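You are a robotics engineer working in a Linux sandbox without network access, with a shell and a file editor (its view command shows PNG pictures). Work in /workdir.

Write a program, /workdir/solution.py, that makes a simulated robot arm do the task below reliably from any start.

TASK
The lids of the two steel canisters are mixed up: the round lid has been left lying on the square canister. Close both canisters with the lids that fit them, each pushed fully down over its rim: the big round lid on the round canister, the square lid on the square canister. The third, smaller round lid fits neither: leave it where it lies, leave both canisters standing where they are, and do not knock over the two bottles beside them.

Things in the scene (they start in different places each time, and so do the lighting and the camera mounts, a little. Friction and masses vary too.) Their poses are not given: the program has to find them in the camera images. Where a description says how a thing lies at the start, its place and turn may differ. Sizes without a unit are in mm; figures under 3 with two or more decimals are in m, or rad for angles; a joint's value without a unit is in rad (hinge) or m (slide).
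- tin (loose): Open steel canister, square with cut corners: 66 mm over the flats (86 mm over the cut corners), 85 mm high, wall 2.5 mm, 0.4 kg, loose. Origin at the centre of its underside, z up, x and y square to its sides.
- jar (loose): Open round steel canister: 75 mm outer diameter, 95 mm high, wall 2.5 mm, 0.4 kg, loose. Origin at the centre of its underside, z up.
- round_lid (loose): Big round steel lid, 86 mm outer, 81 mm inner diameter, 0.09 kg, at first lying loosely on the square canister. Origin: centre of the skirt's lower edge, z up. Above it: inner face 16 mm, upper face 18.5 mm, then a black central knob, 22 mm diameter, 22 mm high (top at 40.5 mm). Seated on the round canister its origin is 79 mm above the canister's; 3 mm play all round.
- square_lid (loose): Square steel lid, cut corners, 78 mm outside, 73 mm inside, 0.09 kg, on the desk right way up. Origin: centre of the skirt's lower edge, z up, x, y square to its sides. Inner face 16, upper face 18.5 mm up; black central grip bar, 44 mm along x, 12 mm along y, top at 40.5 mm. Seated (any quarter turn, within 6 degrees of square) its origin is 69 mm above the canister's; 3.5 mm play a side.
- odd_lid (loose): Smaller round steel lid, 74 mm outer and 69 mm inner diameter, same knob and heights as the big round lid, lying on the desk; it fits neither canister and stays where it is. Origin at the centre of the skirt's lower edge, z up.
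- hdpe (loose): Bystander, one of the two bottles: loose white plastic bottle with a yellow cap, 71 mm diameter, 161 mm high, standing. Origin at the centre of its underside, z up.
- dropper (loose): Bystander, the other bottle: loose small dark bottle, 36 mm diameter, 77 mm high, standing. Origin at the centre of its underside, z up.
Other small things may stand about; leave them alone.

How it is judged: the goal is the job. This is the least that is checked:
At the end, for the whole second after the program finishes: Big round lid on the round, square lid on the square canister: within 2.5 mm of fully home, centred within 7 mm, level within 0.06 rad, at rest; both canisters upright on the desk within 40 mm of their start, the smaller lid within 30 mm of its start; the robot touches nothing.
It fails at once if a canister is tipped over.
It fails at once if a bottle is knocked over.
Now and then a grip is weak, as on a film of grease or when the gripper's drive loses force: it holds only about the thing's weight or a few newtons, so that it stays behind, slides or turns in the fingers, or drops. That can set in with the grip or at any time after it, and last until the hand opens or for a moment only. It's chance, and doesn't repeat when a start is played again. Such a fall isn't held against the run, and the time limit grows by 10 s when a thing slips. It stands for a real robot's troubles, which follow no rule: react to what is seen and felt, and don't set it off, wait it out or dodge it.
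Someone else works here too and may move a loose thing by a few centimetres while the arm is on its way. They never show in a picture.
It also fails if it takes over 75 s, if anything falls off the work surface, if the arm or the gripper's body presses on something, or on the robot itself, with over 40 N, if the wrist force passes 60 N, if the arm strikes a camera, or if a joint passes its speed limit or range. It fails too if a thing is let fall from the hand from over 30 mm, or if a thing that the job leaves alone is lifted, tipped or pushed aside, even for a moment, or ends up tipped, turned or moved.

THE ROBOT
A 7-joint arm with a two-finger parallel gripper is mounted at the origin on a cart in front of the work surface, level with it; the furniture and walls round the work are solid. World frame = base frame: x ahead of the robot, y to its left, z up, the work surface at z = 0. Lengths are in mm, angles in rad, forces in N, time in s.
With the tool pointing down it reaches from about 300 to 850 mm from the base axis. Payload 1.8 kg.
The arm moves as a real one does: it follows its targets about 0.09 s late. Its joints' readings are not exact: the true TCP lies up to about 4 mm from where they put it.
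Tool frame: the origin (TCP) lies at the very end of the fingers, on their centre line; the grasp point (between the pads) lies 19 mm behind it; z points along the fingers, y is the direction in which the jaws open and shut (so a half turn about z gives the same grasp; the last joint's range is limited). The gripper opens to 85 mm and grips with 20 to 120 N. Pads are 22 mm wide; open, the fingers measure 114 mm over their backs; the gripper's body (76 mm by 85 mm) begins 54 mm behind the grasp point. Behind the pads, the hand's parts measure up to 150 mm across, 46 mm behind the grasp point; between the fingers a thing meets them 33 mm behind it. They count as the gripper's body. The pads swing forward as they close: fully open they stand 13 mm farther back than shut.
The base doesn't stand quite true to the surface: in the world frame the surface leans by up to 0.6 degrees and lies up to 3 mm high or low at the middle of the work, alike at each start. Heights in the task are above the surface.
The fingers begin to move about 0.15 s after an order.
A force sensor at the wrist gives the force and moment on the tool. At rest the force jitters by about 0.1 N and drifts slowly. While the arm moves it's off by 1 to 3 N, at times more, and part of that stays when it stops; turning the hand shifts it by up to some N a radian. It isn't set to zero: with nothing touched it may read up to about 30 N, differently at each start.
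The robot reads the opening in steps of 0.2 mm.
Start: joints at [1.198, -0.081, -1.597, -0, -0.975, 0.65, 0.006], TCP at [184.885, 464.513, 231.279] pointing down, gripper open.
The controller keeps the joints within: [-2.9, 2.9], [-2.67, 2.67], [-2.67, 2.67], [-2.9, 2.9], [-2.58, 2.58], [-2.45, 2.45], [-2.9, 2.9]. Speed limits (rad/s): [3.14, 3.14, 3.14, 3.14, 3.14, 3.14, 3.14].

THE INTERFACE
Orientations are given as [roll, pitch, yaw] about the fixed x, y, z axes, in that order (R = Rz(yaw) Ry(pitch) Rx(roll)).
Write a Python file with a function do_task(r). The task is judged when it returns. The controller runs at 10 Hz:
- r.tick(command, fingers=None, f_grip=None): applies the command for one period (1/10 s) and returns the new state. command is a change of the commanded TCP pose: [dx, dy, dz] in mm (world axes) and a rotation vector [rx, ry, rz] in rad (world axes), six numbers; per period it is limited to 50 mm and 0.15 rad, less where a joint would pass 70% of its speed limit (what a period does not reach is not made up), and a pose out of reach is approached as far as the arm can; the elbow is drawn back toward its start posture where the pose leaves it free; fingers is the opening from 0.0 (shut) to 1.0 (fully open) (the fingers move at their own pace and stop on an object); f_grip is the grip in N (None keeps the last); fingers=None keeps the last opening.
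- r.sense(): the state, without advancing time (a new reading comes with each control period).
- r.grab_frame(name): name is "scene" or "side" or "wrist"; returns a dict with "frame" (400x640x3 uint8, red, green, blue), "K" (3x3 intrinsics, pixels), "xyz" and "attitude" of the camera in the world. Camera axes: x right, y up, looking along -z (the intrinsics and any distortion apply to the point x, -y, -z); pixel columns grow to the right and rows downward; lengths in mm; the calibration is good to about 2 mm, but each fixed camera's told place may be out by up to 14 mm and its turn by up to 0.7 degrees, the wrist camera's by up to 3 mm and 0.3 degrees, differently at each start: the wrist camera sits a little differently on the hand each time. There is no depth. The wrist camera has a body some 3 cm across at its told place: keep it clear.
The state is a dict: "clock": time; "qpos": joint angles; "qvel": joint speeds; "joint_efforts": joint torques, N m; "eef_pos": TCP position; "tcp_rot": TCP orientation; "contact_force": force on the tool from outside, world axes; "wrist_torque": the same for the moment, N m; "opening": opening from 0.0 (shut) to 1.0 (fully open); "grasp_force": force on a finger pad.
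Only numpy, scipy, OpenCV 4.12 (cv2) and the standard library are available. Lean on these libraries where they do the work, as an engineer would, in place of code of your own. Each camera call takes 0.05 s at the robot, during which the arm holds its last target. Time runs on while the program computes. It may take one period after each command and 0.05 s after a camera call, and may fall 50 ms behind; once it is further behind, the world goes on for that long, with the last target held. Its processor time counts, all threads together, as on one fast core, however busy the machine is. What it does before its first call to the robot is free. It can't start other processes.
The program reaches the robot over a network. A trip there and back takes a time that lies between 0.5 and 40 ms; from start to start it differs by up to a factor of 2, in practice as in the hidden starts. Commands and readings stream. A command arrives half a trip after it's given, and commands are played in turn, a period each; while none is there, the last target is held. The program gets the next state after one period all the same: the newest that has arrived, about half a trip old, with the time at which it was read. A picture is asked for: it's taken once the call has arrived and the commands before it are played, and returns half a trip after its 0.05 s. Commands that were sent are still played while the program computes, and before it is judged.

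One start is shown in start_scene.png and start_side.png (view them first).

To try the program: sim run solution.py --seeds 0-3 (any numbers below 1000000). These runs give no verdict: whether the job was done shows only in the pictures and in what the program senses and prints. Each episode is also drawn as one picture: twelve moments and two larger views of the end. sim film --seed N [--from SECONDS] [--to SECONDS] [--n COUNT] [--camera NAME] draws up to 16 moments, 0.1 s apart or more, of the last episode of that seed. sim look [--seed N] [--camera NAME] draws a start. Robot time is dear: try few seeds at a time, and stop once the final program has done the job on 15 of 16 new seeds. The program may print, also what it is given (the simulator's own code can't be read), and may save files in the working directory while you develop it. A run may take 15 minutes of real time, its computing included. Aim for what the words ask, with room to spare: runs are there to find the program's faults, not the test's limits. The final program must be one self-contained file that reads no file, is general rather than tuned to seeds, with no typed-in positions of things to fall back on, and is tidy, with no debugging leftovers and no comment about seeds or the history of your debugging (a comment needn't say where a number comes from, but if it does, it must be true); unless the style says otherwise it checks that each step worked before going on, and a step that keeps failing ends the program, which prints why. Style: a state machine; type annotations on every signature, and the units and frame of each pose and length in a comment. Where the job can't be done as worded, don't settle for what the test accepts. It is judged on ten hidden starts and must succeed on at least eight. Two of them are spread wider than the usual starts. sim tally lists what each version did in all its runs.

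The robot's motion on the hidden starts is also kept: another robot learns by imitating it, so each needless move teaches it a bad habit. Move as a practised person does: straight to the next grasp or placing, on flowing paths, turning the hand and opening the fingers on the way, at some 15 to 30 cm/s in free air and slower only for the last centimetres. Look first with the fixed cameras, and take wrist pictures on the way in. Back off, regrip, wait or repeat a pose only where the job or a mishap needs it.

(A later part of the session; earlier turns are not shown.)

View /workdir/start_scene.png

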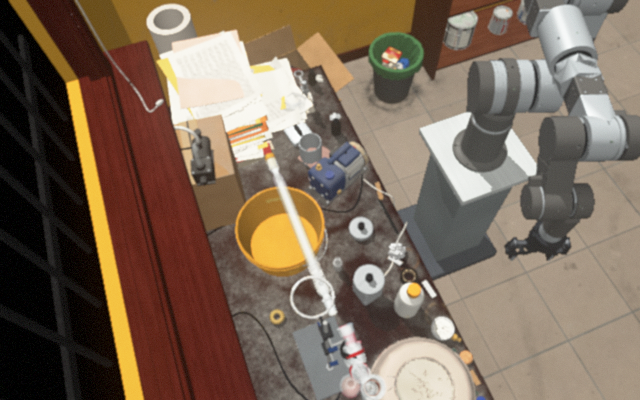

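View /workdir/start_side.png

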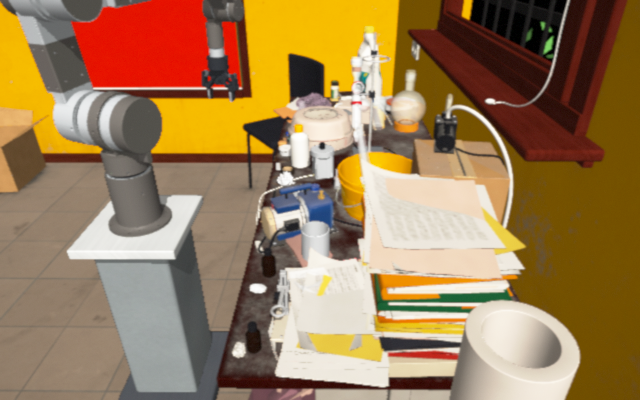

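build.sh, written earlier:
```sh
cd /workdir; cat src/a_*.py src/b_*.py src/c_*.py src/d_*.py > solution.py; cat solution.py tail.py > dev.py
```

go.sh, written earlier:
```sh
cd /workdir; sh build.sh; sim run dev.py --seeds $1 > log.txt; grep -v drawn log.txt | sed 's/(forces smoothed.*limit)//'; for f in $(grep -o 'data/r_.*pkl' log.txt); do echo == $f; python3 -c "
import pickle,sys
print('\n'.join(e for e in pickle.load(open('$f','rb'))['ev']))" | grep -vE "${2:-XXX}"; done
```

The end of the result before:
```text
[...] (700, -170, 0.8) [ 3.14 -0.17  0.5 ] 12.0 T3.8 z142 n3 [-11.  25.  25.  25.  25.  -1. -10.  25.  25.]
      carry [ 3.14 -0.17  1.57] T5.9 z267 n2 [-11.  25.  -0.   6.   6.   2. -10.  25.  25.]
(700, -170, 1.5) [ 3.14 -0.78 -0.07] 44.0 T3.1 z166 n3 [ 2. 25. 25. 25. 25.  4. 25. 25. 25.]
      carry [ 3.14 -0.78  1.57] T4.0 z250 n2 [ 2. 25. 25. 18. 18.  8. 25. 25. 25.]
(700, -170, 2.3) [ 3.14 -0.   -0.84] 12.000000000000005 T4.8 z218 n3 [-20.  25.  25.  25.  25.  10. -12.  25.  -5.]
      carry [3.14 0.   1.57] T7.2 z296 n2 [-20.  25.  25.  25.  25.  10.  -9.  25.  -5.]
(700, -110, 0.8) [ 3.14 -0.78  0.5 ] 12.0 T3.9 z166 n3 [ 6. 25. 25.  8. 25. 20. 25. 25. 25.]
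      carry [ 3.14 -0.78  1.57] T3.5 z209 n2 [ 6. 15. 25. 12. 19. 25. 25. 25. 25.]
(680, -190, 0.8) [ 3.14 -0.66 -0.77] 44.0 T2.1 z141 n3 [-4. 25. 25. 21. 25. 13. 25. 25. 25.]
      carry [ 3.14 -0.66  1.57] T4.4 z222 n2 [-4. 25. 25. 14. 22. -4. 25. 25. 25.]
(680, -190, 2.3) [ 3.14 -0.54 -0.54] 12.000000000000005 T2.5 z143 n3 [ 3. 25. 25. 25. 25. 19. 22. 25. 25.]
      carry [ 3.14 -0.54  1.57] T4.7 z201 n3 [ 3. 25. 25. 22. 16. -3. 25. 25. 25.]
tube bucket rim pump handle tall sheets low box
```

```bash
cd /workdir && export OPENBLAS_NUM_THREADS=1; cat > e.py <<'E'
from ed import *
sub(D,[("""        return 1.2 * np.maximum(18 - room, 0) + 8 * np.maximum(7 - room, 0) + 1e4 * out_of_range
""","""        return np.maximum([18, 7, 2] - room[:, None], 0) @ [1.2, 8, 20] + 1e4 * out_of_range
""")])
E
python3 e.py; sh build.sh; python3 t5.py 1 | grep -E '^ +3 |^ ?(3|5|7|8|15) '| cut -c1-230; python3 t19.py;  sh go.sh 125,121 'track round.*True'
```

```text
    3 square canister c2 3 top 257 1 [ 582.4 -148.3  107.8    3.1    0.    -1.1] [496. -72.   0.  98.   0.] [-43.   -0.   14.5  10. ]
 3 | y 1.2 l 0.0 w22  r  8 c 25 T2.4 z231 n3 d 12 | y-0.4 l 0.0 w22  r  0 c 22 T3.2 z212 n3 d 54 | y-1.3 l 0.0 w44  r  0 c 18 T1.6 z151 n3 d 14 | y 3.2 l 0.0 w44  r  0 c  2 T5.3 z257 n3 d 87 12.5 91ms
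 5 | y 0.0 l 0.0 w21  r  0 c 25 T2.2 z231 n3 d 15 | y-1.3 l 0.0 w21  r  0 c 22 T3.0 z199 n2 d 28 | y-2.8 l 0.4 w12s r 40 c  5 T2.9 z154 n3 d 42 | y-1.7 l 0.4 w12  r  0 c  5 T3.8 z242 n1 d  2 12.0 88ms
 7 | y 0.0 l 0.0 w21  r  3 c 16 T2.2 z231 n3 d 16 | y-0.8 l 0.0 w21  r  0 c 16 T3.1 z212 n3 d 36 | y 0.4 l-0.3 w44  r 38 c  9 T1.9 z151 n3 d 19 | y 1.1 l-0.3 w44  r  0 c -0 T4.3 z299 n2 d 80 11.6 91ms
 8 | y 0.0 l 0.0 w21  r  0 c 25 T2.2 z231 n3 d 12 | y-0.8 l 0.0 w21  r  0 c 25 T2.7 z217 n3 d 28 | y 0.6 l-0.5 w12s r 43 c 12 T2.6 z149 n3 d 31 | y 0.9 l-0.5 w12  r  0 c  4 T3.3 z235 n2 d 70 10.8 87ms
15 | y 0.0 l 0.0 w21  r  0 c 25 T2.3 z234 n3 d 16 | y-1.1 l 0.0 w21  r  0 c 25 T2.9 z210 n3 d 26 | y-0.3 l-0.5 w12s r 40 c 12 T2.4 z154 n3 d 31 | y 0.3 l-0.5 w12  r  0 c 14 T3.1 z211 n3 d 62 10.7 81ms
(717, -142, 0.145) [ 3.14  0.66 -2.7 ] 12.000000000000005 T3.1 z137 n3 [ 5. 25. 25. 24. 25.  7. 25. 25. 25.]
      carry [ 3.14  0.66 -1.57] T4.3 z220 n2 [ 5. 25. 25. 25. 25. -1. 25. 25. 16.]
(717, -142, 0.8) [ 3.14  0.66 -2.64] 12.000000000000005 T3.1 z141 n3 [ 6. 25. 25. 25. 25.  5. 25. 25. 25.]
      carry [ 3.14  0.66 -1.57] T4.8 z249 n2 [ 6. 25. 25. 25. 25. -5. 25. 25. 16.]
(717, -142, 1.5) [ 3.14  0.17 -1.34] 12.000000000000005 T5.7 z149 n3 [-18.  25.  25.  25.  25. -13.  -5.  25.  -5.]
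      carry [3.14 0.17 1.57] T7.4 z297 n3 [-15.  25.  25.  25.  25. -13. -28.  25.  -5.]
(700, -170, 0.1) [ 3.14 -0.66  0.1 ] 12.0 T3.3 z151 n3 [-3. 25. 25. 25. 25. -4. 25. 25. 25.]
      carry [ 3.14 -0.66  1.57] T4.2 z249 n1 [-3. 25. 25. 25. 25. -0. 25. 25. 25.]
(700, -170, 0.8) [ 3.14 -0.17  0.5 ] 12.0 T3.8 z142 n3 [-11.  25.  25.  25.  25.  -1. -10.  25.  25.]
      carry [ 3.14 -0.17  1.57] T5.9 z267 n2 [-11.  25.  -0.   6.   6.   2. -10.  25.  25.]
(700, -170, 1.5) [ 3.14 -0.78 -0.07] 44.0 T3.1 z166 n3 [ 2. 25. 25. 25. 25.  4. 25. 25. 25.]
      carry [ 3.14 -0.78  1.57] T4.0 z250 n2 [ 2. 25. 25. 18. 18.  8. 25. 25. 25.]
(700, -170, 2.3) [ 3.14 -0.78 -0.54] 12.000000000000005 T2.8 z152 n3 [-13.  25.  25.   9.  22.  25.  19.  25.  25.]
      carry [ 3.14 -0.78  1.57] T4.4 z288 n1 [-13.  25.  25.   9.  22.  17.  25.  25.  25.]
(700, -110, 0.8) [ 3.14 -0.78  0.5 ] 12.0 T3.9 z166 n3 [ 6. 25. 25.  8. 25. 20. 25. 25. 25.]
      carry [ 3.14 -0.78  1.57] T3.5 z209 n2 [ 6. 15. 25. 12. 19. 25. 25. 25. 25.]
(680, -190, 0.8) [ 3.14 -0.66 -0.77] 44.0 T2.1 z141 n3 [-4. 25. 25. 21. 25. 13. 25. 25. 25.]
      carry [ 3.14 -0.66  1.57] T4.4 z222 n2 [-4. 25. 25. 14. 22. -4. 25. 25. 25.]
(680, -190, 2.3) [ 3.14 -0.54 -0.54] 12.000000000000005 T2.5 z143 n3 [ 3. 25. 25. 25. 25. 19. 22. 25. 25.]
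      carry [ 3.14 -0.54  1.57] T4.7 z201 n3 [ 3. 25. 25. 22. 16. -3. 25. 25. 25.]
tube bucket rim pump handle tall sheets low box
seed 125: ran (21.84 s, 0.17 s of it while the program computed)
  peaks : {'wrist_N': 11.43, 'joint_speed': 0.33}; upsets: ['square_lid was moved 32 mm at 7.1 s']
  printed:
    Both canisters are closed.
    /workdir/data/r_230127483.pkl
seed 121: ran (19.36 s, 0.17 s of it while the program computed)
  peaks : {'wrist_N': 11.34, 'joint_speed': 0.45}; upsets: ['square_lid was moved 15 mm at 6.8 s']
  printed:
    Both canisters are closed.
    /workdir/data/r_230127861.pkl
2 run
== data/r_230127483.pkl
0.00 plan round lid [580.12 400.03 108.53   3.14   0.     1.18] w22 skew 0.0 crowd 0 len 455 T 2.3 top 235 minclear 25
3.00 REACH -> GRASP tcp [585.7 412.2 119.5] err [1.3 1.4 9.6] open 45.7
3.40   f6 held [ -0.6  -1.9 -24.8] rpy[ -0.9  -0.6 -67.5] q0.81 seen0.61
3.40 GRASP -> CARRY tcp [585.  411.4 106.8] err [0.5 0.6 0.9] open 20.0
3.40 plan round canister [ 531.99 -246.41  126.85    3.16   -0.01   -0.39] w20 skew 0.0 crowd 0 len 736 T 3.4 top 201 minclear 20
4.00   f7 held [ -0.7  -1.6 -27.3] rpy[ -0.8  -0.6 -67.5] q0.93 seen0.62
5.79   f8 held [ -0.9  -1.7 -28.2] rpy[ -0.8  -0.6 -67.5] q0.91 seen0.62
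6.28   f9 held [ -0.9  -1.7 -28. ] rpy[ -0.9  -0.5 -67.5] q0.89 seen0.62
6.67   f10 held [ -0.9  -1.6 -27.9] rpy[ -0.9  -0.5 -67.5] q0.92 seen0.62
7.28 CARRY -> SEAT tcp [ 526.2 -253.6  143.4] err [ 2.6 -1.  10.5] open 19.6
8.38 SEAT -> RELEASE tcp [ 523.9 -252.5  106.3] err [0.3 0.  3.4] open 19.6
8.68   tin turn [584.5 410.8   0. ] rpy[ 0.   0.  -1.8]
8.68 RELEASE -> REACH tcp [ 523.2 -252.1  103.6] err [-0.5  0.5 -3.4] open 33.2
8.68 plan square lid [ 702.66 -160.5    31.28    3.14   -0.78    0.19] w12 skew 0.0 crowd 195 len 305 T 2.4 top 167 minclear 1
8.97   f12 home round lid True [ 523.  -254.1   77.8] rpy[ -0.8  -0.2 -89.8] rel [ 0.4 -0.6  0.9] q0.77 seen0.60
9.37   f13 track square lid True [ 716.5 -141.6   -1.5] rpy[-0.   0.   8.4] q0.91 seen0.66 sd [0.5 0.6 1.2] tcp [ 526. -253.  132.]
9.37 plan square lid [ 720.37 -139.78   28.71    3.14    0.66   -2.7 ] w12 skew 0.3 crowd 123 len 291 T 3.5 top 164 minclear 7
9.76   f14 track square lid True [ 716.6 -142.    -1.2] rpy[-0.1 -0.   8.3] q0.94 seen0.99 sd [0.3 0.3 0.8] tcp [ 550. -231.  163.]
11.25   f15 track square lid True [ 716.3 -140.5   -1.1] rpy[-0.2 -0.3  8.4] q0.91 seen1.00 sd [0.4 0.4 0.7] tcp [ 590. -157.  112.]
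12.75   f16 track square lid True [ 717.4 -139.3   -1.7] rpy[-0.2 -0.4  8.3] q0.93 seen0.85 sd [0.5 0.3 0.4] tcp [ 677. -142.   64.]
13.35 REACH -> GRASP tcp [ 715.5 -138.6   34. ] err [-4.3 -0.5  3.4] open 35.9
13.75   f17 held [ 21.9  -1.5 -21.7] rpy[ -0.3  37.5 179.7] q0.91 seen0.68
13.75 GRASP -> CARRY tcp [ 721.9 -138.1   29.2] err [ 0.7 -0.6  0.6] open 10.8
13.75 plan square canister [586.1  414.93 122.58   3.14   0.65  -1.6 ] w11 skew 0.0 crowd 0 len 856 T 4.1 top 220 minclear 2
17.24   f18 held [ 22.1  -1.5 -21.9] rpy[ -0.3  37.6 180. ] q0.71 seen0.69
17.24   f18 track square canister True [583.  411.6  -3.8] rpy[ 0.  -0.4 -2.6] q0.90 seen0.70 sd [0.5 0.5 0.9] tcp [577. 377. 211.]
17.63   f19 held [ 22.1  -1.5 -21.9] rpy[ -0.3  37.5 179.8] q0.78 seen0.69
17.63   f19 track square canister True [583.1 411.7  -4.1] rpy[ 0.  -0.7 -2.8] q0.95 seen0.68 sd [0.3 0.3 0.6] tcp [586. 411. 172.]
18.23 CARRY -> SEAT tcp [585.  415.6 125.2] err [ 0.1 -0.2  4.6] open 10.8
19.32 SEAT -> RELEASE tcp [585.9 416.6  94.3] err [1.  0.8 4.5] open 10.8
19.62 RELEASE -> WITHDRAW tcp [584.8 416.2  91.3] err [-0.1  0.4 -3.7] open 24.2
20.43   f20 home square lid True [585.4 411.6  63.5] rpy[-0.9  0.5 87.4] rel [ 2.3 -0.1 -1.5] q0.83 seen0.99
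20.43 WITHDRAW -> DONE tcp [584.3 372.6 152.3] err [ 1.3  2.4 -2.1] open 24.8
== data/r_230127861.pkl
0.00 plan round lid [547.04 387.11 108.54   3.14   0.     0.  ] w21 skew 0.0 crowd 0 len 425 T 2.2 top 236 minclear 25
1.31 plan round lid [561.01 372.04 107.85   3.14   0.     0.  ] w21 skew 0.0 crowd 0 len 230 T 1.3 top 219 minclear 18
3.05 REACH -> GRASP tcp [560.7 369.7 115.9] err [0.8 0.9 6.7] open 45.3
3.45   f7 held [ -1.   -2.5 -25.3] rpy[-0.7 -1.1 -0. ] q0.77 seen0.60
3.45 GRASP -> CARRY tcp [560.5 369.5 108.1] err [0.6 0.8 1. ] open 19.8
3.45 plan round canister [ 550.6  -230.32  127.35    3.15    0.02   -1.04] w20 skew 0.0 crowd 0 len 673 T 3.2 top 201 minclear 20
5.63   f8 held [ -1.1  -2.6 -25.6] rpy[-0.7 -0.9 -0. ] q0.79 seen0.61
6.02   f9 held [ -1.3  -2.6 -25.8] rpy[-0.7 -0.5 -0. ] q0.86 seen0.61
6.02 plan round canister [ 546.73 -243.91  126.66    3.15    0.01   -1.04] w20 skew 0.0 crowd 0 len 82 T 0.8 top 182 minclear 25
6.40   f10 held [ -1.3  -2.6 -25.5] rpy[-0.7 -0.4 -0. ] q0.87 seen0.61
6.98 CARRY -> SEAT tcp [ 547.4 -243.7  138.7] err [ 1.2 -0.2  8. ] open 19.8
7.88 SEAT -> RELEASE tcp [ 546.1 -243.6  104.5] err [-0.1 -0.2  3.1] open 19.8
8.18   tin turn [559.9 368.8   0. ] rpy[0.  0.  5.1]
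8.18 RELEASE -> REACH tcp [ 544.9 -243.1  102.2] err [-1.3  0.3 -3.1] open 33.4
8.18 plan square lid [ 666.5  -143.46   28.      3.14   -0.42    0.89] w44 skew 0.0 crowd 111 len 293 T 2.7 top 165 minclear 7
8.77   f12 home round lid True [ 543.6 -243.7   79.4] rpy[ -0.   -0.3 -59.7] rel [ 0.1 -0.5  1.4] q0.88 seen0.69
8.96   f13 track square lid True [ 669.5 -140.7   -0.3] rpy[  0.    0.  139.9] q0.96 seen1.00 sd [0.3 0.5 1. ] tcp [ 550. -238.  168.]
9.74   f14 track square lid True [ 673.5 -139.7   -0.2] rpy[ -0.1   0.2 139.9] q0.99 seen1.00 sd [0.2 0.2 0.7] tcp [ 568. -169.  130.]
10.82   f15 track square lid True [ 674.1 -138.9   -0.4] rpy[ -0.1   0.3 139.6] q0.99 seen0.92 sd [0.2 0.2 0.5] tcp [ 645. -149.   70.]
11.31 REACH -> GRASP tcp [ 670.3 -140.3   38.6] err [-4.2 -1.9  5.8] open 68.0
11.71   f16 held [-13.3  -3.4 -24.2] rpy[24.   0.2 89.8] q0.90 seen0.44
11.71 GRASP -> CARRY tcp [ 676.5 -136.9   28. ] err [ 0.5 -0.2  0.4] open 42.3
11.71 plan square canister [556.32 370.71 119.47   3.14  -0.42   1.66] w42 skew 0.0 crowd 0 len 719 T 3.8 top 224 minclear 3
14.29   f17 held [-13.3  -3.5 -24.1] rpy[24.1  0.2 89.7] q0.99 seen0.46
14.29   f17 track square canister True [558.7 369.7  -1.9] rpy[-0.2 -0.3  6.4] q0.95 seen1.00 sd [0.6 0.7 1. ] tcp [566. 166. 218.]
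14.88   f18 held [-13.4  -3.7 -24.2] rpy[24.1  0.2 90. ] q0.91 seen0.44
14.88   f18 track square canister True [560.3 372.1  -2.7] rpy[-0.2 -0.3  6.4] q0.99 seen0.45 sd [0.6 0.7 1.5] tcp [554. 302. 216.]
15.86 CARRY -> SEAT tcp [556.8 373.7 124.6] err [ 0.4 -0.4  5.2] open 42.3
16.86 SEAT -> RELEASE tcp [557.1 374.6  93.7] err [0.6 0.6 3.8] open 42.3
17.16 RELEASE -> WITHDRAW tcp [555.8 374.2  90.9] err [-0.7  0.2 -3.5] open 55.9
17.96   f19 home square lid True [561.  372.3  66. ] rpy[   0.     0.3 -173.9] rel [ 0.7  0.2 -0.3] q0.99 seen0.92
17.96 WITHDRAW -> DONE tcp [561.  345.3 160.6] err [ 0.8  1.7 -2.3] open 56.3
```

```bash
cd /workdir && cat > e.py <<'E'
from ed import *
sub(D,[("""            if np.linalg.norm(wanted[:3]) > 14 or np.linalg.norm(wanted[3:]) > 0.15:
""","""            leeway = 14.0 if self.room(route.goal + wanted) > 0 else 5.0    # for shifting the route (mm)
            if np.linalg.norm(wanted[:3]) > leeway or np.linalg.norm(wanted[3:]) > 0.15:
""")])
E
python3 e.py; sh build.sh; awk 'length>112{print FNR": "length}' solution.py; md5sum solution.py; sim run solution.py --seeds 200-207 | sed 's/(forces smoothed.*limit)//'
```

```text
f143742d36758a24122fbc0ddf2da040  solution.py
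seed 200: ran (18.34 s, 0.59 s of it while the program computed)
  peaks : {'wrist_N': 14.18, 'joint_speed': 0.23}
  printed:
    Both canisters are closed.
seed 201: ran (17.48 s, 0.4 s of it while the program computed)
  peaks : {'wrist_N': 14.59, 'joint_speed': 0.31}
  printed:
    Both canisters are closed.
seed 202: ran (17.77 s, 0.48 s of it while the program computed)
  peaks : {'wrist_N': 13.85, 'joint_speed': 0.35}
  printed:
    Both canisters are closed.
seed 203: ran (18.6 s, 0.26 s of it while the program computed)
  peaks : {'wrist_N': 10.87, 'joint_speed': 0.24}; upsets: ['square_lid was moved 23 mm at 11.0 s']
  printed:
    Both canisters are closed.
seed 204: ran (17.1 s, 0.17 s of it while the program computed)
  peaks : {'wrist_N': 13.16, 'joint_speed': 0.38}
  printed:
    Both canisters are closed.
seed 205: ran (17.46 s, 0.13 s of it while the program computed)
  peaks : {'wrist_N': 12.82, 'joint_speed': 0.26}; upsets: ['square_lid was moved 21 mm at 4.3 s']
  printed:
    Both canisters are closed.
seed 206: ran (18.13 s, 0.23 s of it while the program computed)
  peaks : {'wrist_N': 13.34, 'joint_speed': 0.3}; upsets: ['square_lid was moved 22 mm at 10.6 s']
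  printed:
    Both canisters are closed.
seed 207: ran (23.31 s, 0.72 s of it while the program computed)
  peaks : {'wrist_N': 12.26, 'joint_speed': 0.7}; upsets: ['square_lid was moved 16 mm at 5.9 s']
  printed:
    11.2 s: the square lid was approached too fast for a joint.
    14.8 s: the square lid was approached too fast for a joint.
    18.4 s: the square lid was approached too fast for a joint.
    22.0 s: the square lid was approached too fast for a joint.
    Giving up: the square lid was approached too fast for a joint 4 times.
seed 200 drawn, picture: /workdir/pics/film_93_200.png
seed 201 drawn, picture: /workdir/pics/film_93_201.png
seed 202 drawn, picture: /workdir/pics/film_93_202.png
seed 203 drawn, picture: /workdir/pics/film_93_203.png
seed 204 drawn, picture: /workdir/pics/film_93_204.png
seed 205 drawn, picture: /workdir/pics/film_93_205.png
seed 206 drawn, picture: /workdir/pics/film_93_206.png
seed 207 drawn, picture: /workdir/pics/film_93_207.png
8 run
```

```bash
cd /workdir && export OPENBLAS_NUM_THREADS=1; sh go.sh 207 'track round.*True|held'; f=$(grep -o 'data/r_.*pkl' log.txt); cat > t20.py <<E
exec(open('t13.py').read().split('L=pickle')[0])
L=pickle.load(open('$f','rb')); T,C,M,Q,V=series(L)
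for i in range(len(T)):
    if 7.9<T[i]<11.6: print('%.2f'%T[i],hand_near(C[i],0),Q[i],V[i])
E
python3 t20.py
```

```text
seed 207: ran (23.48 s, 0.61 s of it while the program computed)
  peaks : {'wrist_N': 12.77, 'joint_speed': 0.7}; upsets: ['square_lid was moved 16 mm at 6.0 s']
  printed:
    11.3 s: the square lid was approached too fast for a joint.
    15.1 s: the square lid was approached too fast for a joint.
    18.7 s: the square lid was approached too fast for a joint.
    22.1 s: the square lid was approached too fast for a joint.
    Giving up: the square lid was approached too fast for a joint 4 times.
    /workdir/data/r_230537303.pkl
1 run
== data/r_230537303.pkl
0.00 plan round lid [594.91 352.42 108.53   3.14   0.     1.18] w22 skew 0.0 crowd 0 len 476 T 2.3 top 231 minclear 25
1.51 plan round lid [604.34 369.47 106.74   3.14   0.     1.18] w22 skew 0.0 crowd 8 len 218 T 1.3 top 207 minclear 17
3.19 REACH -> GRASP tcp [606.  369.6 120.5] err [ 1.5  1.5 10.2] open 45.7
3.59 GRASP -> CARRY tcp [605.  368.5 106.8] err [0.6 0.4 0.9] open 20.0
3.59 plan round canister [ 523.49 -223.92  126.67    3.16    0.     -0.4 ] w20 skew 0.0 crowd 0 len 685 T 3.2 top 211 minclear 20
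5.58 plan round canister [ 536.56 -229.32  124.87    3.16   -0.     -0.4 ] w20 skew 0.0 crowd 0 len 231 T 1.3 top 207 minclear 22
7.27 CARRY -> SEAT tcp [ 538.4 -231.3  136.6] err [ 3.3 -1.3  9.5] open 20.0
8.27 SEAT -> RELEASE tcp [ 535.3 -230.   102.8] err [0.2 0.  3.5] open 20.0
8.57   tin turn [604.4 368.1   0. ] rpy[ 0.  0. 61.]
8.57 RELEASE -> REACH tcp [ 534.2 -229.5  100. ] err [-0.9  0.5 -3.5] open 33.4
8.57 plan square lid [ 664.21 -171.7    30.28    3.14   -0.66   -0.52] w12 skew 0.3 crowd 9 len 238 T 2.0 top 148 minclear 12
8.87   f12 home round lid True [ 535.6 -229.    77.9] rpy[  0.2  -0.2 -90.2] rel [ 0.6 -0.2  1.3] q0.82 seen0.66
9.06   f13 track square lid True [ 683.2 -166.2   -1.4] rpy[ -0.2   0.1 134.2] q0.98 seen0.83 sd [0.2 0.3 0.7] tcp [ 535. -230.  107.]
9.06 plan square lid [ 687.49 -168.61   29.83    3.14   -0.78   -0.5 ] w12 skew 0.3 crowd 60 len 247 T 1.9 top 150 minclear 3
9.45   f14 track square lid True [ 683.3 -166.4   -1.5] rpy[ -0.2   0.1 134.2] q0.98 seen0.95 sd [0.2 0.2 0.6] tcp [ 539. -231.  131.]
10.14   f15 track square lid True [ 683.8 -166.9   -0.1] rpy[ -0.3   0.2 134.1] q0.98 seen0.96 sd [0.3 0.2 0.9] tcp [ 606. -192.  144.]
11.34 MISHAP the square lid was approached too fast for a joint
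12.94   f16 search square lid ('[ 683.9 -167.3   -1.3] rpy[ -0.    0.7 134. ]', 0.99, 0.89)
12.94   f16 home square lid False [ 683.9 -167.3   -1.3] rpy[ -0.    0.7 134. ] rel [  79.4 -535.4  -70.3] q0.99 seen0.89
12.94 FIND -> REACH tcp [ 619.5 -151.   109.9] err [-0.7  3.  -8.6] open 35.9
12.94 plan square lid [ 688.17 -169.68   29.95    3.14   -0.78   -0.5 ] w12 skew 0.3 crowd 80 len 120 T 1.5 top 118 minclear 3
13.53   f17 track square lid True [ 683.9 -167.4   -1.1] rpy[  0.1   0.8 134. ] q0.98 seen0.85 sd [0.3 0.3 0.7] tcp [ 624. -150.  112.]
14.02   f18 track square lid True [ 684.2 -167.     0.1] rpy[  0.1   1.  134.1] q0.99 seen0.75 sd [0.2 0.2 0.7] tcp [ 638. -145.   89.]
15.11 MISHAP the square lid was approached too fast for a joint
16.51   f19 search square lid ('[ 683.8 -167.3   -1.2] rpy[  0.1   0.9 134. ]', 0.99, 0.91)
16.51   f19 home square lid False [ 683.8 -167.3   -1.2] rpy[  0.1   0.9 134. ] rel [  79.4 -535.5  -70.2] q0.99 seen0.91
16.51 FIND -> REACH tcp [ 617.8 -153.9  106.9] err [ -2.8   0.3 -11.8] open 35.9
16.51 plan square lid [ 688.16 -169.71   30.04    3.14   -0.78   -0.5 ] w12 skew 0.3 crowd 78 len 120 T 1.5 top 119 minclear 3
17.07   f20 track square lid True [ 684.  -167.4   -1. ] rpy[  0.1   0.9 134. ] q0.99 seen0.85 sd [0.3 0.3 0.7] tcp [ 623. -151.  110.]
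17.57   f21 track square lid True [ 684.2 -167.     0.1] rpy[  0.1   1.1 134.1] q0.98 seen0.74 sd [0.2 0.2 0.7] tcp [ 638. -147.   88.]
18.67 MISHAP the square lid was approached too fast for a joint
20.07   f22 search square lid ('[ 683.8 -167.3   -1.2] rpy[  0.    0.7 134. ]', 0.99, 0.91)
20.07   f22 home square lid False [ 683.8 -167.3   -1.2] rpy[  0.    0.7 134. ] rel [  79.4 -535.4  -70.2] q0.99 seen0.91
20.07 FIND -> REACH tcp [ 617.2 -155.1  106.3] err [ -3.5  -0.8 -12.3] open 35.9
20.07 plan square lid [ 688.14 -169.66   30.03    3.14   -0.78   -0.5 ] w12 skew 0.3 crowd 77 len 120 T 1.5 top 119 minclear 3
20.56   f23 track square lid True [ 684.  -167.4   -1. ] rpy[  0.    0.8 134. ] q0.99 seen0.85 sd [0.3 0.3 0.7] tcp [ 623. -152.  110.]
21.05   f24 track square lid True [ 684.2 -167.     0.2] rpy[  0.    1.  134.1] q0.99 seen0.75 sd [0.2 0.2 0.7] tcp [ 637. -147.   88.]
22.14 MISHAP the square lid was approached too fast for a joint
7.97 [ 535.08 -230.04  106.76    3.16   -0.     -0.4 ] [-0.41  0.22 -1.54  0.01 -0.81  0.57 -0.02] [ 0.    0.03 -0.03 -0.    0.03 -0.04 -0.  ]
8.07 [ 535.08 -230.04  103.76    3.16   -0.     -0.4 ] [-0.41  0.22 -1.54  0.01 -0.81  0.57 -0.02] [-0.    0.03 -0.03  0.    0.02 -0.04  0.01]
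8.17 [ 535.08 -230.04  101.26    3.16   -0.     -0.4 ] [-0.41  0.23 -1.54  0.01 -0.8   0.57 -0.02] [ 0.    0.03 -0.03 -0.    0.02 -0.03 -0.  ]
8.27 [ 535.08 -230.04   99.26    3.16   -0.     -0.4 ] [-0.41  0.23 -1.54  0.01 -0.8   0.56 -0.02] [ 0.   -0.   -0.   -0.01  0.03 -0.04  0.  ]
8.37 [ 535.08 -230.04  103.5     3.16   -0.     -0.4 ] [-0.41  0.23 -1.54  0.01 -0.8   0.56 -0.02] [ 0.  0.  0. -0.  0.  0.  0.]
8.47 [ 535.08 -230.04  103.5     3.16   -0.     -0.4 ] [-0.41  0.23 -1.54  0.01 -0.8   0.56 -0.02] [ 0.    0.   -0.01 -0.    0.01 -0.03 -0.  ]
8.57 [ 535.08 -230.04  103.5     3.16   -0.     -0.4 ] [-0.41  0.23 -1.55  0.01 -0.8   0.56 -0.02] [-0.01 -0.01 -0.01  0.   -0.01  0.01 -0.  ]
8.77 [ 535.07 -230.06  105.      3.16   -0.     -0.4 ] [-0.41  0.23 -1.55  0.01 -0.8   0.56 -0.02] [-0.   -0.   -0.01 -0.   -0.01  0.01 -0.  ]
8.87 [ 535.04 -230.09  108.03    3.16   -0.     -0.4 ] [-0.41  0.23 -1.55  0.01 -0.8   0.56 -0.02] [-0.   -0.02 -0.01  0.   -0.02  0.02 -0.  ]
9.06 [ 535.   -230.15  113.2     3.16   -0.     -0.4 ] [-0.41  0.22 -1.54  0.01 -0.81  0.57 -0.02] [-0.   -0.02  0.03  0.   -0.    0.    0.  ]
9.25 [ 535.46 -229.95  119.98    3.16   -0.     -0.4 ] [-0.41  0.22 -1.53  0.01 -0.81  0.57 -0.02] [-0.   -0.01  0.02  0.   -0.    0.01  0.  ]
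9.35 [ 538.57 -228.27  128.97    3.16   -0.01   -0.4 ] [-0.41  0.22 -1.53  0.01 -0.81  0.58 -0.02] [ 0.   -0.05  0.07  0.   -0.06  0.09 -0.  ]
9.45 [ 545.46 -224.48  137.91    3.15   -0.04   -0.4 ] [-0.41  0.21 -1.52  0.01 -0.82  0.59 -0.01] [ 0.02 -0.13  0.07 -0.01 -0.   -0.01  0.1 ]
9.64 [ 555.96 -218.72  144.86    3.15   -0.1    -0.41] [-0.4   0.17 -1.52  0.01 -0.82  0.57  0.01] [ 0.01 -0.07 -0.08 -0.03  0.01 -0.16  0.12]
9.74 [ 567.99 -212.1   148.33    3.15   -0.17   -0.42] [-0.38  0.15 -1.55  0.01 -0.82  0.54  0.03] [ 0.24 -0.38 -0.42 -0.02  0.07 -0.4   0.28]
9.84 [ 580.39 -205.26  149.01    3.15   -0.24   -0.43] [-0.36  0.1  -1.6   0.   -0.8   0.49  0.06] [ 0.25 -0.5  -0.51 -0.12  0.19 -0.61  0.36]
9.94 [ 592.71 -198.4   147.05    3.15   -0.31   -0.44] [-0.33  0.06 -1.65 -0.01 -0.78  0.43  0.1 ] [ 0.29 -0.42 -0.57 -0.17  0.2  -0.63  0.44]
10.04 [ 604.63 -191.77  142.57    3.15   -0.38   -0.45] [-0.3   0.02 -1.71 -0.03 -0.76  0.36  0.14] [ 0.32 -0.36 -0.59 -0.27  0.25 -0.67  0.53]
10.14 [ 615.89 -185.5   135.91    3.15   -0.45   -0.46] [-0.27 -0.01 -1.77 -0.07 -0.73  0.29  0.2 ] [ 0.35 -0.3  -0.62 -0.39  0.29 -0.7   0.65]
10.34 [ 626.46 -179.88  127.83    3.15   -0.53   -0.47] [-0.22 -0.04 -1.86 -0.12 -0.69  0.21  0.29] [ 0.02 -0.02 -0.09 -0.31  0.13 -0.24  0.46]
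10.44 [ 636.   -174.83  118.09    3.14   -0.6    -0.48] [-0.19 -0.06 -1.89 -0.18 -0.66  0.15  0.37] [ 0.44 -0.15 -0.62 -0.75  0.37 -0.7   1.06]
10.54 [ 644.38 -170.44  106.91    3.14   -0.68   -0.49] [-0.15 -0.07 -1.96 -0.28 -0.63  0.08  0.5 ] [ 0.46 -0.06 -0.71 -1.21  0.37 -0.65  1.57]
10.64 [ 651.54 -166.45   93.65    3.14   -0.74   -0.49] [-0.1  -0.07 -2.03 -0.43 -0.58  0.01  0.68] [ 0.47  0.01 -0.69 -1.69  0.43 -0.57  2.01]
10.74 [ 657.79 -163.21   79.82    3.14   -0.77   -0.5 ] [-0.06 -0.06 -2.09 -0.61 -0.54 -0.03  0.89] [ 0.36  0.18 -0.5  -1.89  0.4  -0.31  2.14]
10.84 [ 661.72 -161.26   70.31    3.14   -0.78   -0.5 ] [-0.03 -0.03 -2.13 -0.79 -0.5  -0.05  1.09] [ 0.22  0.33 -0.31 -1.57  0.34 -0.1   1.65]
10.94 [ 663.53 -160.47   65.83    3.14   -0.78   -0.5 ] [-0.02  0.   -2.15 -0.91 -0.48 -0.05  1.22] [ 0.06  0.26 -0.06 -0.74  0.16 -0.    0.78]
11.04 [ 663.53 -160.47   65.83    3.14   -0.78   -0.5 ] [-0.02  0.02 -2.15 -0.95 -0.47 -0.05  1.26] [ 0.    0.11  0.02 -0.2   0.06 -0.02  0.22]
11.14 [ 663.53 -160.47   65.83    3.14   -0.78   -0.5 ] [-0.02  0.02 -2.15 -0.95 -0.47 -0.05  1.27] [-0.    0.01  0.   -0.01 -0.   -0.    0.03]
11.24 [ 663.53 -160.47   65.83    3.14   -0.78   -0.5 ] [-0.02  0.02 -2.15 -0.95 -0.47 -0.05  1.27] [ 0.01  0.01  0.   -0.01  0.   -0.02  0.  ]
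11.34 [ 663.53 -160.47   65.83    3.14   -0.78   -0.5 ] [-0.02  0.03 -2.15 -0.95 -0.47 -0.05  1.27] [ 0.    0.02 -0.   -0.   -0.   -0.    0.  ]
11.44 [ 661.29 -159.97   67.76    3.14   -0.78   -0.5 ] [-0.02  0.03 -2.15 -0.95 -0.47 -0.05  1.27] [ 0.01  0.   -0.01 -0.    0.   -0.01 -0.  ]
11.54 [ 655.57 -158.7    72.7     3.14   -0.78   -0.5 ] [-0.01  0.03 -2.15 -0.95 -0.47 -0.05  1.27] [ 0.02 -0.09 -0.09  0.13 -0.01 -0.   -0.14]
```

```bash
cd /workdir && export OPENBLAS_NUM_THREADS=1; cat > kin.py <<'E'
import pickle,glob,numpy as np
from scipy.spatial.transform import Rotation as Ro
from scipy.optimize import least_squares
AX=np.array([[0,0,1],[0,1,0],[0,-1,0],[0,0,1],[0,-1,0],[0,1,0],[0,0,1.]])
def fk(q,p,ax,Rt):
    q=np.atleast_2d(q); R=np.tile(np.eye(3),(len(q),1,1)); x=np.zeros((len(q),3)); Z=[];O=[]
    for j in range(7):
        x=x+R@p[j]; Z.append(R@ax[j]); O.append(x); R=R@Ro.from_rotvec(q[:,j:j+1]*ax[j]).as_matrix()
    x=x+R@p[7]; return x,R@Rt,np.stack(Z,1),np.stack(O,1)
if __name__=='__main__':
    S=[t[2] for f in glob.glob('data/r_2[23]*.pkl') for t in pickle.load(open(f,'rb'))['ticks'][::6]]
    q=np.array([s['qpos'] for s in S]);X=np.array([s['eef_pos'] for s in S]);R=Ro.from_euler('xyz',[s['tcp_rot'] for s in S]).as_matrix()
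    best=None
    for s3 in (1,-1):
      for s6 in (1,-1):
        ax=AX.copy();ax[3]*=s3;ax[6]*=s6
        M=fk(q,np.zeros((8,3)),ax,np.eye(3))[1].transpose(0,2,1)@R; m=Ro.from_matrix(M); e=(m*m.mean().inv()).magnitude().mean(); print(s3,s6,e)
        if best is None or e<best[0]: best=e,ax,m.mean().as_matrix()
    _,ax,Rt=best
    r=least_squares(lambda p:np.r_[(fk(q,p.reshape(8,3),ax,Rt)[0]-X).ravel(),1e-3*p],np.zeros(24)); p=r.x.reshape(8,3); print(p.round(),np.abs(r.fun[:-24]).max())
    pickle.dump((p,ax,Rt),open('data/kin.pk','wb'))
E
python3 kin.py; cat > kin2.py <<'E'
from kin import *
P,A,RT=pickle.load(open('data/kin.pk','rb')); Q0=np.array([1.198,-0.081,-1.597,0,-0.975,0.65,0.006])
def follow(poses,q=Q0,k=0.1,w=np.ones(7)):
    out=[]
    for T in poses:
        for it in range(3):
            x,R,Z,O=[a[0] for a in fk(q,P,A,RT)]
            J=np.vstack([np.cross(Z,x-O).T/1000,Z.T]); e=np.r_[(T[:3,3]-x)/1000,Ro.from_matrix(T[:3,:3]@R.T).as_rotvec()]
            Ji=np.linalg.pinv(J); q=q+Ji@e+(it==0)*k*(np.eye(7)-Ji@J)@(w*(Q0-q))
        out.append(q)
    return np.array(out)
if __name__=='__main__':
    np.set_printoptions(precision=2,suppress=True)
    for f in ('r_230537303','r_230127483','r_229689875'):
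        L=pickle.load(open('data/%s.pkl'%f,'rb')); S=[t[2] for t in L['ticks']][:130]; q=np.array([s['qpos'] for s in S])
        Ts=[np.block([[Ro.from_euler('xyz',s['tcp_rot']).as_matrix(),np.array(s['eef_pos'])[:,None]],[0,0,0,1]]) for s in S]
        for k in (0,.02,.05,.1,.3,1):
            print(f,k,np.abs(follow(Ts,k=k)-q).max(0))
E
python3 kin2.py
```

```text
1 1 3.4279469990216625e-16
1 -1 1.0809780615069227
-1 1 0.205499670778849
-1 -1 1.032759331994104
[[ -0.   0. 160.]
 [ -0.   5. 160.]
 [  0.   5. 323.]
 [ -0.   5. 224.]
 [ -0.  -6. 224.]
 [ -0.  -6. 131.]
 [  0.  -6. 165.]
 [  0.  -0. 165.]] 2.16819130400836e-05
r_230537303 0 [0.   0.   0.   0.   0.01 0.01 0.  ]
r_230537303 0.02 [0.   0.   0.01 0.   0.02 0.01 0.  ]
r_230537303 0.05 [0.   0.01 0.01 0.   0.02 0.02 0.  ]
r_230537303 0.1 [0.01 0.01 0.01 0.   0.03 0.03 0.  ]
r_230537303 0.3 [0.01 0.01 0.01 0.   0.04 0.03 0.01]
r_230537303 1 [0.01 0.01 0.01 0.   0.04 0.03 0.01]
r_230127483 0 [0.   0.01 0.01 0.   0.03 0.02 0.  ]
r_230127483 0.02 [0.01 0.01 0.02 0.   0.07 0.06 0.  ]
r_230127483 0.05 [0.01 0.02 0.03 0.01 0.09 0.08 0.  ]
r_230127483 0.1 [0.01 0.02 0.03 0.01 0.11 0.09 0.  ]
r_230127483 0.3 [0.01 0.02 0.03 0.01 0.11 0.09 0.  ]
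r_230127483 1 [0.01 0.02 0.03 0.01 0.11 0.09 0.  ]
r_229689875 0 [0.   0.01 0.01 0.   0.02 0.02 0.  ]
r_229689875 0.02 [0.   0.01 0.01 0.   0.02 0.02 0.  ]
r_229689875 0.05 [0.   0.01 0.02 0.   0.04 0.04 0.  ]
r_229689875 0.1 [0.01 0.02 0.02 0.   0.06 0.05 0.  ]
r_229689875 0.3 [0.01 0.02 0.03 0.   0.08 0.07 0.  ]
r_229689875 1 [0.01 0.02 0.03 0.   0.08 0.07 0.  ]
```

```bash
cd /workdir && export OPENBLAS_NUM_THREADS=1; cat > e.py <<'E'
from ed import *
sub(A,[("from itertools import product","from itertools import accumulate, product")])
sub(C,[("WRIST_SPEED = 1.7       # of the wrist's joints (rad/s)\n","JOINT_SPEED = 1.6       # rad/s\n"),
("""UP = np.array([0.0, 0.0, 1.0])

""",'''UP = np.array([0.0, 0.0, 1.0])

# The arm, fitted to its joint and TCP readings: each joint's axis in its own frame, and the length
# (mm) along that frame's z to the next joint or to the TCP.
JOINT_AXES = np.array([[0, 0, 1], [0, 1, 0], [0, -1, 0], [0, 0, 1], [0, -1, 0], [0, 1, 0], [0, 0, 1.0]])
LINKS = np.array([160.0, 323.0, 224.0, 224.0, 131.0, 165.0, 165.0])


def joint_path(joints: Array, hands: Array) -> Array:
    """Joint angles (rad) that take the arm, with least motion, from these ones along the Hands."""
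    turns = Rotation.from_euler("xyz", hands[:, 3:])
    path = [np.asarray(joints)]
    for step in np.c_[np.diff(hands[:, :3], axis=0), (turns[1:] * turns[:-1].inv()).as_rotvec()]:
        own = Rotation.from_rotvec(path[-1][:, None] * JOINT_AXES).as_matrix()
        frames = np.array(list(accumulate(own, np.matmul)))
        axes = np.einsum("nij,nj->ni", frames, JOINT_AXES)
        to_tcp = np.cumsum((LINKS[:, None] * frames[:, :, 2])[::-1], 0)[::-1]
        jacobian = np.hstack([np.cross(axes, to_tcp), axes]).T
        path.append(path[-1] + jacobian.T @ np.linalg.solve(jacobian @ jacobian.T, step))
    return np.array(path)

'''),
("""    def __init__(self, start: Hand, leave: Straight, goal: Hand, arrive: Straight,
""","""    def __init__(self, joints: Array, start: Hand, leave: Straight, goal: Hand, arrive: Straight,
"""),
('''        """For Hands, `room` gives their clearance (mm), `sight` the share of the target in view."""
''','''        """`joints` are the arm's angles (rad) at the start.

        For Hands, `room` gives their clearance (mm) and `sight` the share of the target in view.
        """
'''),
("""        self.schedule(leave.speed, arrive.speed)
""","""        self.schedule(joint_path(joints, self.hands))
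"""),
('''    def schedule(self, first_speed: float, last_speed: float) -> None:
        """Time the Hands, from the speeds (mm/s) at both ends."""
''','''    def schedule(self, joints: Array) -> None:
        """Time the Hands; `joints` are the arm's angles (rad) at each."""
'''),
("np.sqrt(first_speed ** 2","np.sqrt(self.leave.speed ** 2"),("np.sqrt(last_speed ** 2","np.sqrt(self.arrive.speed ** 2"),
("""        # Roughly what the last joint turns: against the arm's swing, and to make up for a changing lean.
        axes = Rotation.from_euler("xyz", self.hands[:, 3:]).as_matrix()[:, :, 2]
        wrist = (np.abs(np.diff(self.hands[:, 5] - bearing(self.hands)))
                 + 2 * np.linalg.norm(np.diff(axes, axis=0), axis=1))
        durations = np.max([lengths / speed, turns / TURN_SPEED, wrist / WRIST_SPEED,
""","""        durations = np.max([lengths / speed, turns / TURN_SPEED,
                            np.abs(np.diff(joints, axis=0)).max(1) / JOINT_SPEED,
""")])
sub(D,[("        return Route(start, leave, goal, arrive, self.room, partial(self.sight, target))","        joints = self.arm.state[\"qpos\"]\n        return Route(joints, start, leave, goal, arrive, self.room, partial(self.sight, target))"),
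("Route(self.arm.reference, leave, goal, FREE, self.room)","Route(self.arm.state[\"qpos\"], self.arm.reference, leave, goal, FREE, self.room)")])
E
python3 e.py; sh build.sh
cat > t21.py <<'E'
from common import *
import solution as m,sys,time
from kin2 import follow
np.set_printoptions(precision=2,suppress=True,linewidth=200)
D=load();rng=np.random.default_rng(int(sys.argv[1]))
class R:
    def __init__(s,d): s.d=d
    def sense(s): return dict(s.d['s'])
    def grab_frame(s,n): return s.d[n]
TT=[]
for i,d in enumerate(D):
    J=m.Job(R(d));B=J.bench;B.white_bottle_checked=True
    B.things[m.TIN].estimate.pose=m.make_pose(B.things[m.TIN].pose[:3,3],(0,0,rng.uniform(0,1.57)))
    if B.things[m.JAR].pose[0,3]<560 or B.things[m.JAR].pose[1,3]>0:
        B.things[m.SQUARE_LID].estimate.pose=m.make_pose((rng.uniform(650,705),rng.uniform(-190,-115),0),(0,0,rng.uniform(0,3.14)))
        B.things[m.ODD_LID].estimate.pose=m.make_pose((510,130,0))
    q=J.arm.state['qpos'];line='%2d %s'%(i,B.things[m.SQUARE_LID].pose[:2,3].round())
    for lid,can in m.PAIRS:
        for tg in (lid,can):
            J.arm.state['qpos']=q
            t=time.process_time();r=J.plan(tg,J.exit);lk=J.look_times(tg,r);TT.append(time.process_time()-t)
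            Q=follow([m.hand_pose(r.at(t)) for t in np.arange(0,r.times[-1]+.1,.1)],q,0);q=Q[-1]
            if lid is m.SQUARE_LID: line+=' | y%4.1f l%4.1f c%3.0f T%.1f n%d v%.1f j3 %.1f j4 %.1f j6 %.2f%s'%(r.goal[5],r.goal[4],J.room(r.hands[8:-8]).min(),r.times[-1],len(lk),np.abs(np.diff(Q,axis=0)).max()*10,np.abs(Q[:,3]).max(),Q[:,4].max(),np.abs(Q[:,6]).max(),'!!!'*int(np.abs(Q[:,6]).max()>2.8))
            g=r.goal.copy()
            if tg is lid:
                J.in_hand=np.linalg.inv(m.hand_pose(g))@m.level(B.things[lid].pose)@m.make_pose((0,0,0),(0,0,J.option.skew));J.exit=m.Straight(m.backward(g),22,60)
            else:
                g[2]-=23;B.things[lid].estimate.pose=m.hand_pose(g)@J.in_hand;J.in_hand=None;J.exit=m.Straight(m.backward(g),24,80);J.todo=[m.PAIRS[1]]
            J.arm.references.extend([g]*3)
    print(line)
print(np.median(TT))
E
python3 t21.py 0
```

```text
 0 [ 665. -187.] | y-0.2 l-0.3 c 12 T3.0 n3 v0.6 j3 0.0 j4 -0.6 j6 0.45 | y-2.1 l-0.3 c  6 T2.6 n3 v1.6 j3 0.3 j4 -0.6 j6 2.02
 1 [ 700. -145.] | y-2.4 l 0.5 c  0 T2.5 n3 v1.3 j3 0.6 j4 -0.6 j6 1.68 | y-1.9 l 0.5 c  2 T3.5 n2 v0.5 j3 0.6 j4 -0.6 j6 1.77
 2 [ 701. -129.] | y 0.3 l-0.8 c 12 T2.8 n3 v1.4 j3 1.0 j4 -0.5 j6 1.58 | y-0.7 l-0.8 c 15 T2.6 n2 v1.8 j3 1.0 j4 -0.5 j6 1.58
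 3 [ 652. -135.] | y 0.6 l-0.4 c 12 T2.0 n3 v1.6 j3 0.4 j4 -0.6 j6 1.18 | y 1.3 l-0.4 c 20 T3.2 n3 v0.5 j3 0.4 j4 -0.6 j6 1.30
 4 [ 680. -168.] | y-0.2 l-0.8 c  9 T3.0 n3 v1.8 j3 0.2 j4 -0.4 j6 0.37 | y-1.8 l-0.8 c 15 T2.8 n2 v1.8 j3 0.9 j4 -0.4 j6 2.03
 5 [ 689. -156.] | y-2.8 l 0.4 c  5 T2.5 n3 v1.3 j3 0.3 j4 -0.6 j6 2.29 | y-1.5 l 0.4 c  2 T4.0 n2 v0.6 j3 0.4 j4 -0.6 j6 2.30
 6 [ 687. -141.] | y 0.4 l-0.8 c 13 T3.3 n3 v1.3 j3 1.0 j4 -0.5 j6 1.65 | y-1.4 l-0.8 c 18 T3.4 n1 v1.9 j3 1.0 j4 -0.5 j6 1.80
 7 [ 705. -116.] | y 0.6 l-0.8 c 14 T2.5 n3 v1.7 j3 1.0 j4 -0.6 j6 1.74 | y 0.6 l-0.8 c 10 T3.6 n2 v1.1 j3 1.0 j4 -0.6 j6 1.74
 8 [ 688. -161.] | y 0.1 l-0.7 c  8 T2.2 n3 v1.7 j3 0.7 j4 -0.5 j6 1.06 | y 1.0 l-0.7 c 10 T3.4 n1 v0.8 j3 0.7 j4 -0.5 j6 1.16
 9 [ 679. -167.] | y-0.0 l-0.7 c 20 T2.1 n3 v1.8 j3 0.5 j4 -0.5 j6 0.70 | y 1.1 l-0.7 c 22 T3.2 n2 v1.0 j3 0.7 j4 -0.5 j6 1.30
10 [ 701. -163.] | y 0.2 l-0.8 c -3 T3.3 n3 v1.7 j3 1.0 j4 -0.5 j6 1.54 | y-1.7 l-0.8 c -1 T4.1 n1 v2.0 j3 1.0 j4 -0.5 j6 2.10
11 [ 683. -165.] | y-0.3 l-0.7 c  7 T1.6 n3 v1.2 j3 0.3 j4 -0.4 j6 0.45 | y 0.5 l-0.7 c 10 T3.2 n2 v1.0 j3 0.3 j4 -0.4 j6 0.45
12 [ 662. -143.] | y 0.3 l-0.5 c 13 T2.9 n3 v0.7 j3 0.5 j4 -0.6 j6 1.01 | y-1.7 l-0.5 c 19 T2.9 n3 v1.7 j3 0.6 j4 -0.6 j6 1.85
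13 [ 693. -172.] | y-0.1 l-0.8 c 13 T3.1 n3 v1.2 j3 0.9 j4 -0.3 j6 1.06 | y-1.8 l-0.8 c 17 T3.5 n2 v2.5 j3 0.9 j4 -0.3 j6 2.12
14 [ 668. -179.] | y-0.2 l-0.7 c 13 T2.8 n3 v1.1 j3 0.3 j4 -0.5 j6 0.45 | y-1.5 l-0.7 c 13 T2.6 n0 v1.6 j3 0.7 j4 -0.5 j6 1.85
15 [ 663. -186.] | y-0.3 l-0.3 c 13 T1.7 n3 v1.1 j3 0.1 j4 -0.6 j6 0.66 | y 1.3 l-0.3 c -2 T4.0 n2 v1.0 j3 0.3 j4 -0.6 j6 1.09
16 [ 655. -146.] | y 0.6 l-0.4 c 10 T2.3 n3 v1.6 j3 0.4 j4 -0.6 j6 1.29 | y 1.9 l-0.4 c 12 T3.1 n2 v0.6 j3 0.4 j4 -0.6 j6 1.78
17 [ 661. -119.] | y 0.8 l-0.4 c 12 T3.0 n2 v0.7 j3 0.5 j4 -0.6 j6 1.46 | y-0.5 l-0.4 c 10 T2.2 n1 v1.6 j3 0.5 j4 -0.6 j6 1.46
18 [ 685. -120.] | y-0.2 l-0.7 c  2 T3.2 n3 v1.1 j3 0.1 j4 -0.4 j6 0.32 | y-1.4 l-0.7 c -2 T2.8 n1 v1.6 j3 0.7 j4 -0.4 j6 1.72
19 [ 677. -158.] | y-2.8 l 0.3 c  1 T5.0 n3 v1.3 j3 0.2 j4 -0.6 j6 2.45 | y-1.6 l 0.3 c  2 T2.1 n2 v1.5 j3 0.3 j4 -0.6 j6 2.32
20 [ 702. -155.] | y-0.5 l-0.8 c  4 T3.4 n3 v1.8 j3 1.1 j4 -0.4 j6 1.44 | y-1.6 l-0.8 c  7 T2.5 n2 v1.5 j3 1.1 j4 -0.4 j6 1.97
21 [ 679. -131.] | y 1.0 l-0.5 c  1 T2.8 n3 v1.6 j3 0.6 j4 -0.7 j6 1.74 | y 0.8 l-0.5 c  1 T3.7 n2 v0.9 j3 0.6 j4 -0.7 j6 1.72
22 [ 689. -120.] | y 0.4 l-0.7 c  8 T2.7 n3 v1.7 j3 0.8 j4 -0.5 j6 1.33 | y 1.2 l-0.7 c 15 T3.0 n3 v0.6 j3 0.8 j4 -0.5 j6 1.46
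23 [ 701. -117.] | y 0.3 l-0.8 c  6 T3.2 n3 v1.4 j3 1.0 j4 -0.5 j6 1.60 | y-2.0 l-0.8 c 11 T4.1 n3 v2.0 j3 1.0 j4 -0.5 j6 2.17
24 [ 704. -118.] | y 0.5 l-0.8 c 12 T3.4 n3 v1.2 j3 1.0 j4 -0.5 j6 1.68 | y-1.8 l-0.8 c 18 T3.9 n2 v2.1 j3 1.0 j4 -0.5 j6 2.06
25 [ 699. -128.] | y-0.1 l-0.8 c  5 T2.3 n3 v1.9 j3 0.8 j4 -0.4 j6 0.93 | y 1.5 l-0.8 c -1 T3.9 n1 v1.5 j3 0.8 j4 -0.4 j6 1.78
26 [ 694. -121.] | y 0.5 l-0.8 c 14 T3.6 n3 v0.9 j3 1.0 j4 -0.6 j6 1.73 | y-1.2 l-0.8 c 19 T3.3 n2 v1.9 j3 1.0 j4 -0.5 j6 1.73
27 [ 674. -120.] | y 0.4 l-0.5 c  8 T2.6 n3 v1.7 j3 0.6 j4 -0.6 j6 1.18 | y 0.8 l-0.5 c 10 T3.0 n3 v0.6 j3 0.6 j4 -0.6 j6 1.21
28 [ 684. -188.] | y-0.6 l-0.5 c  7 T1.8 n3 v0.8 j3 0.4 j4 -0.5 j6 0.74 | y 1.1 l-0.5 c  5 T3.3 n3 v1.6 j3 0.5 j4 -0.5 j6 1.28
29 [ 692. -152.] | y 0.1 l-0.8 c 12 T2.3 n3 v1.8 j3 1.0 j4 -0.5 j6 1.38 | y 1.6 l-0.8 c 18 T3.3 n1 v0.9 j3 1.0 j4 -0.5 j6 1.80
30 [ 696. -185.] | y 0.8 l 0.0 c -6 T4.1 n3 v0.7 j3 0.0 j4 -0.6 j6 1.04 | y 1.7 l 0.0 c -8 T4.1 n0 v1.2 j3 0.0 j4 -0.6 j6 2.05
31 [ 703. -148.] | y-2.6 l 0.5 c  4 T2.7 n3 v1.2 j3 0.6 j4 -0.6 j6 1.87 | y-0.9 l 0.5 c  6 T3.4 n3 v0.6 j3 0.6 j4 -0.6 j6 1.87
32 [ 699. -173.] | y 0.1 l-0.4 c -5 T3.8 n3 v0.8 j3 0.2 j4 -0.5 j6 0.57 | y-1.2 l-0.4 c -2 T2.6 n2 v1.6 j3 0.4 j4 -0.5 j6 1.18
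33 [ 682. -148.] | y-0.3 l-0.8 c  1 T3.5 n3 v1.9 j3 0.9 j4 -0.3 j6 1.00 | y-1.1 l-0.8 c  0 T2.4 n0 v1.5 j3 0.9 j4 -0.3 j6 1.70
34 [ 666. -159.] | y-0.3 l-0.7 c 10 T2.9 n3 v0.9 j3 0.2 j4 -0.5 j6 0.29 | y-2.3 l-0.7 c 14 T2.8 n3 v1.6 j3 0.7 j4 -0.5 j6 2.21
35 [ 703. -162.] | y 0.2 l-0.8 c  1 T2.8 n3 v1.7 j3 1.0 j4 -0.5 j6 1.48 | y 1.0 l-0.8 c 10 T3.6 n2 v0.9 j3 1.0 j4 -0.5 j6 1.48
36 [ 697. -179.] | y-0.3 l-0.8 c 19 T1.8 n3 v1.2 j3 0.5 j4 -0.3 j6 0.56 | y-0.6 l-0.8 c 16 T3.6 n0 v1.0 j3 0.8 j4 -0.3 j6 1.90
37 [ 652. -128.] | y 1.0 l-0.4 c 14 T2.9 n2 v1.1 j3 0.5 j4 -0.7 j6 1.62 | y-1.7 l-0.4 c 14 T3.2 n3 v1.6 j3 0.5 j4 -0.6 j6 1.67
38 [ 651. -163.] | y 0.2 l-0.5 c 12 T2.6 n3 v1.7 j3 0.5 j4 -0.6 j6 1.06 | y 1.3 l-0.5 c 22 T3.3 n3 v0.5 j3 0.5 j4 -0.6 j6 1.31
39 [ 665. -137.] | y 0.1 l-0.5 c  8 T3.1 n3 v0.7 j3 0.4 j4 -0.5 j6 0.75 | y-2.1 l-0.5 c  8 T3.2 n3 v1.6 j3 0.6 j4 -0.5 j6 2.12
0.10566664999999986
```

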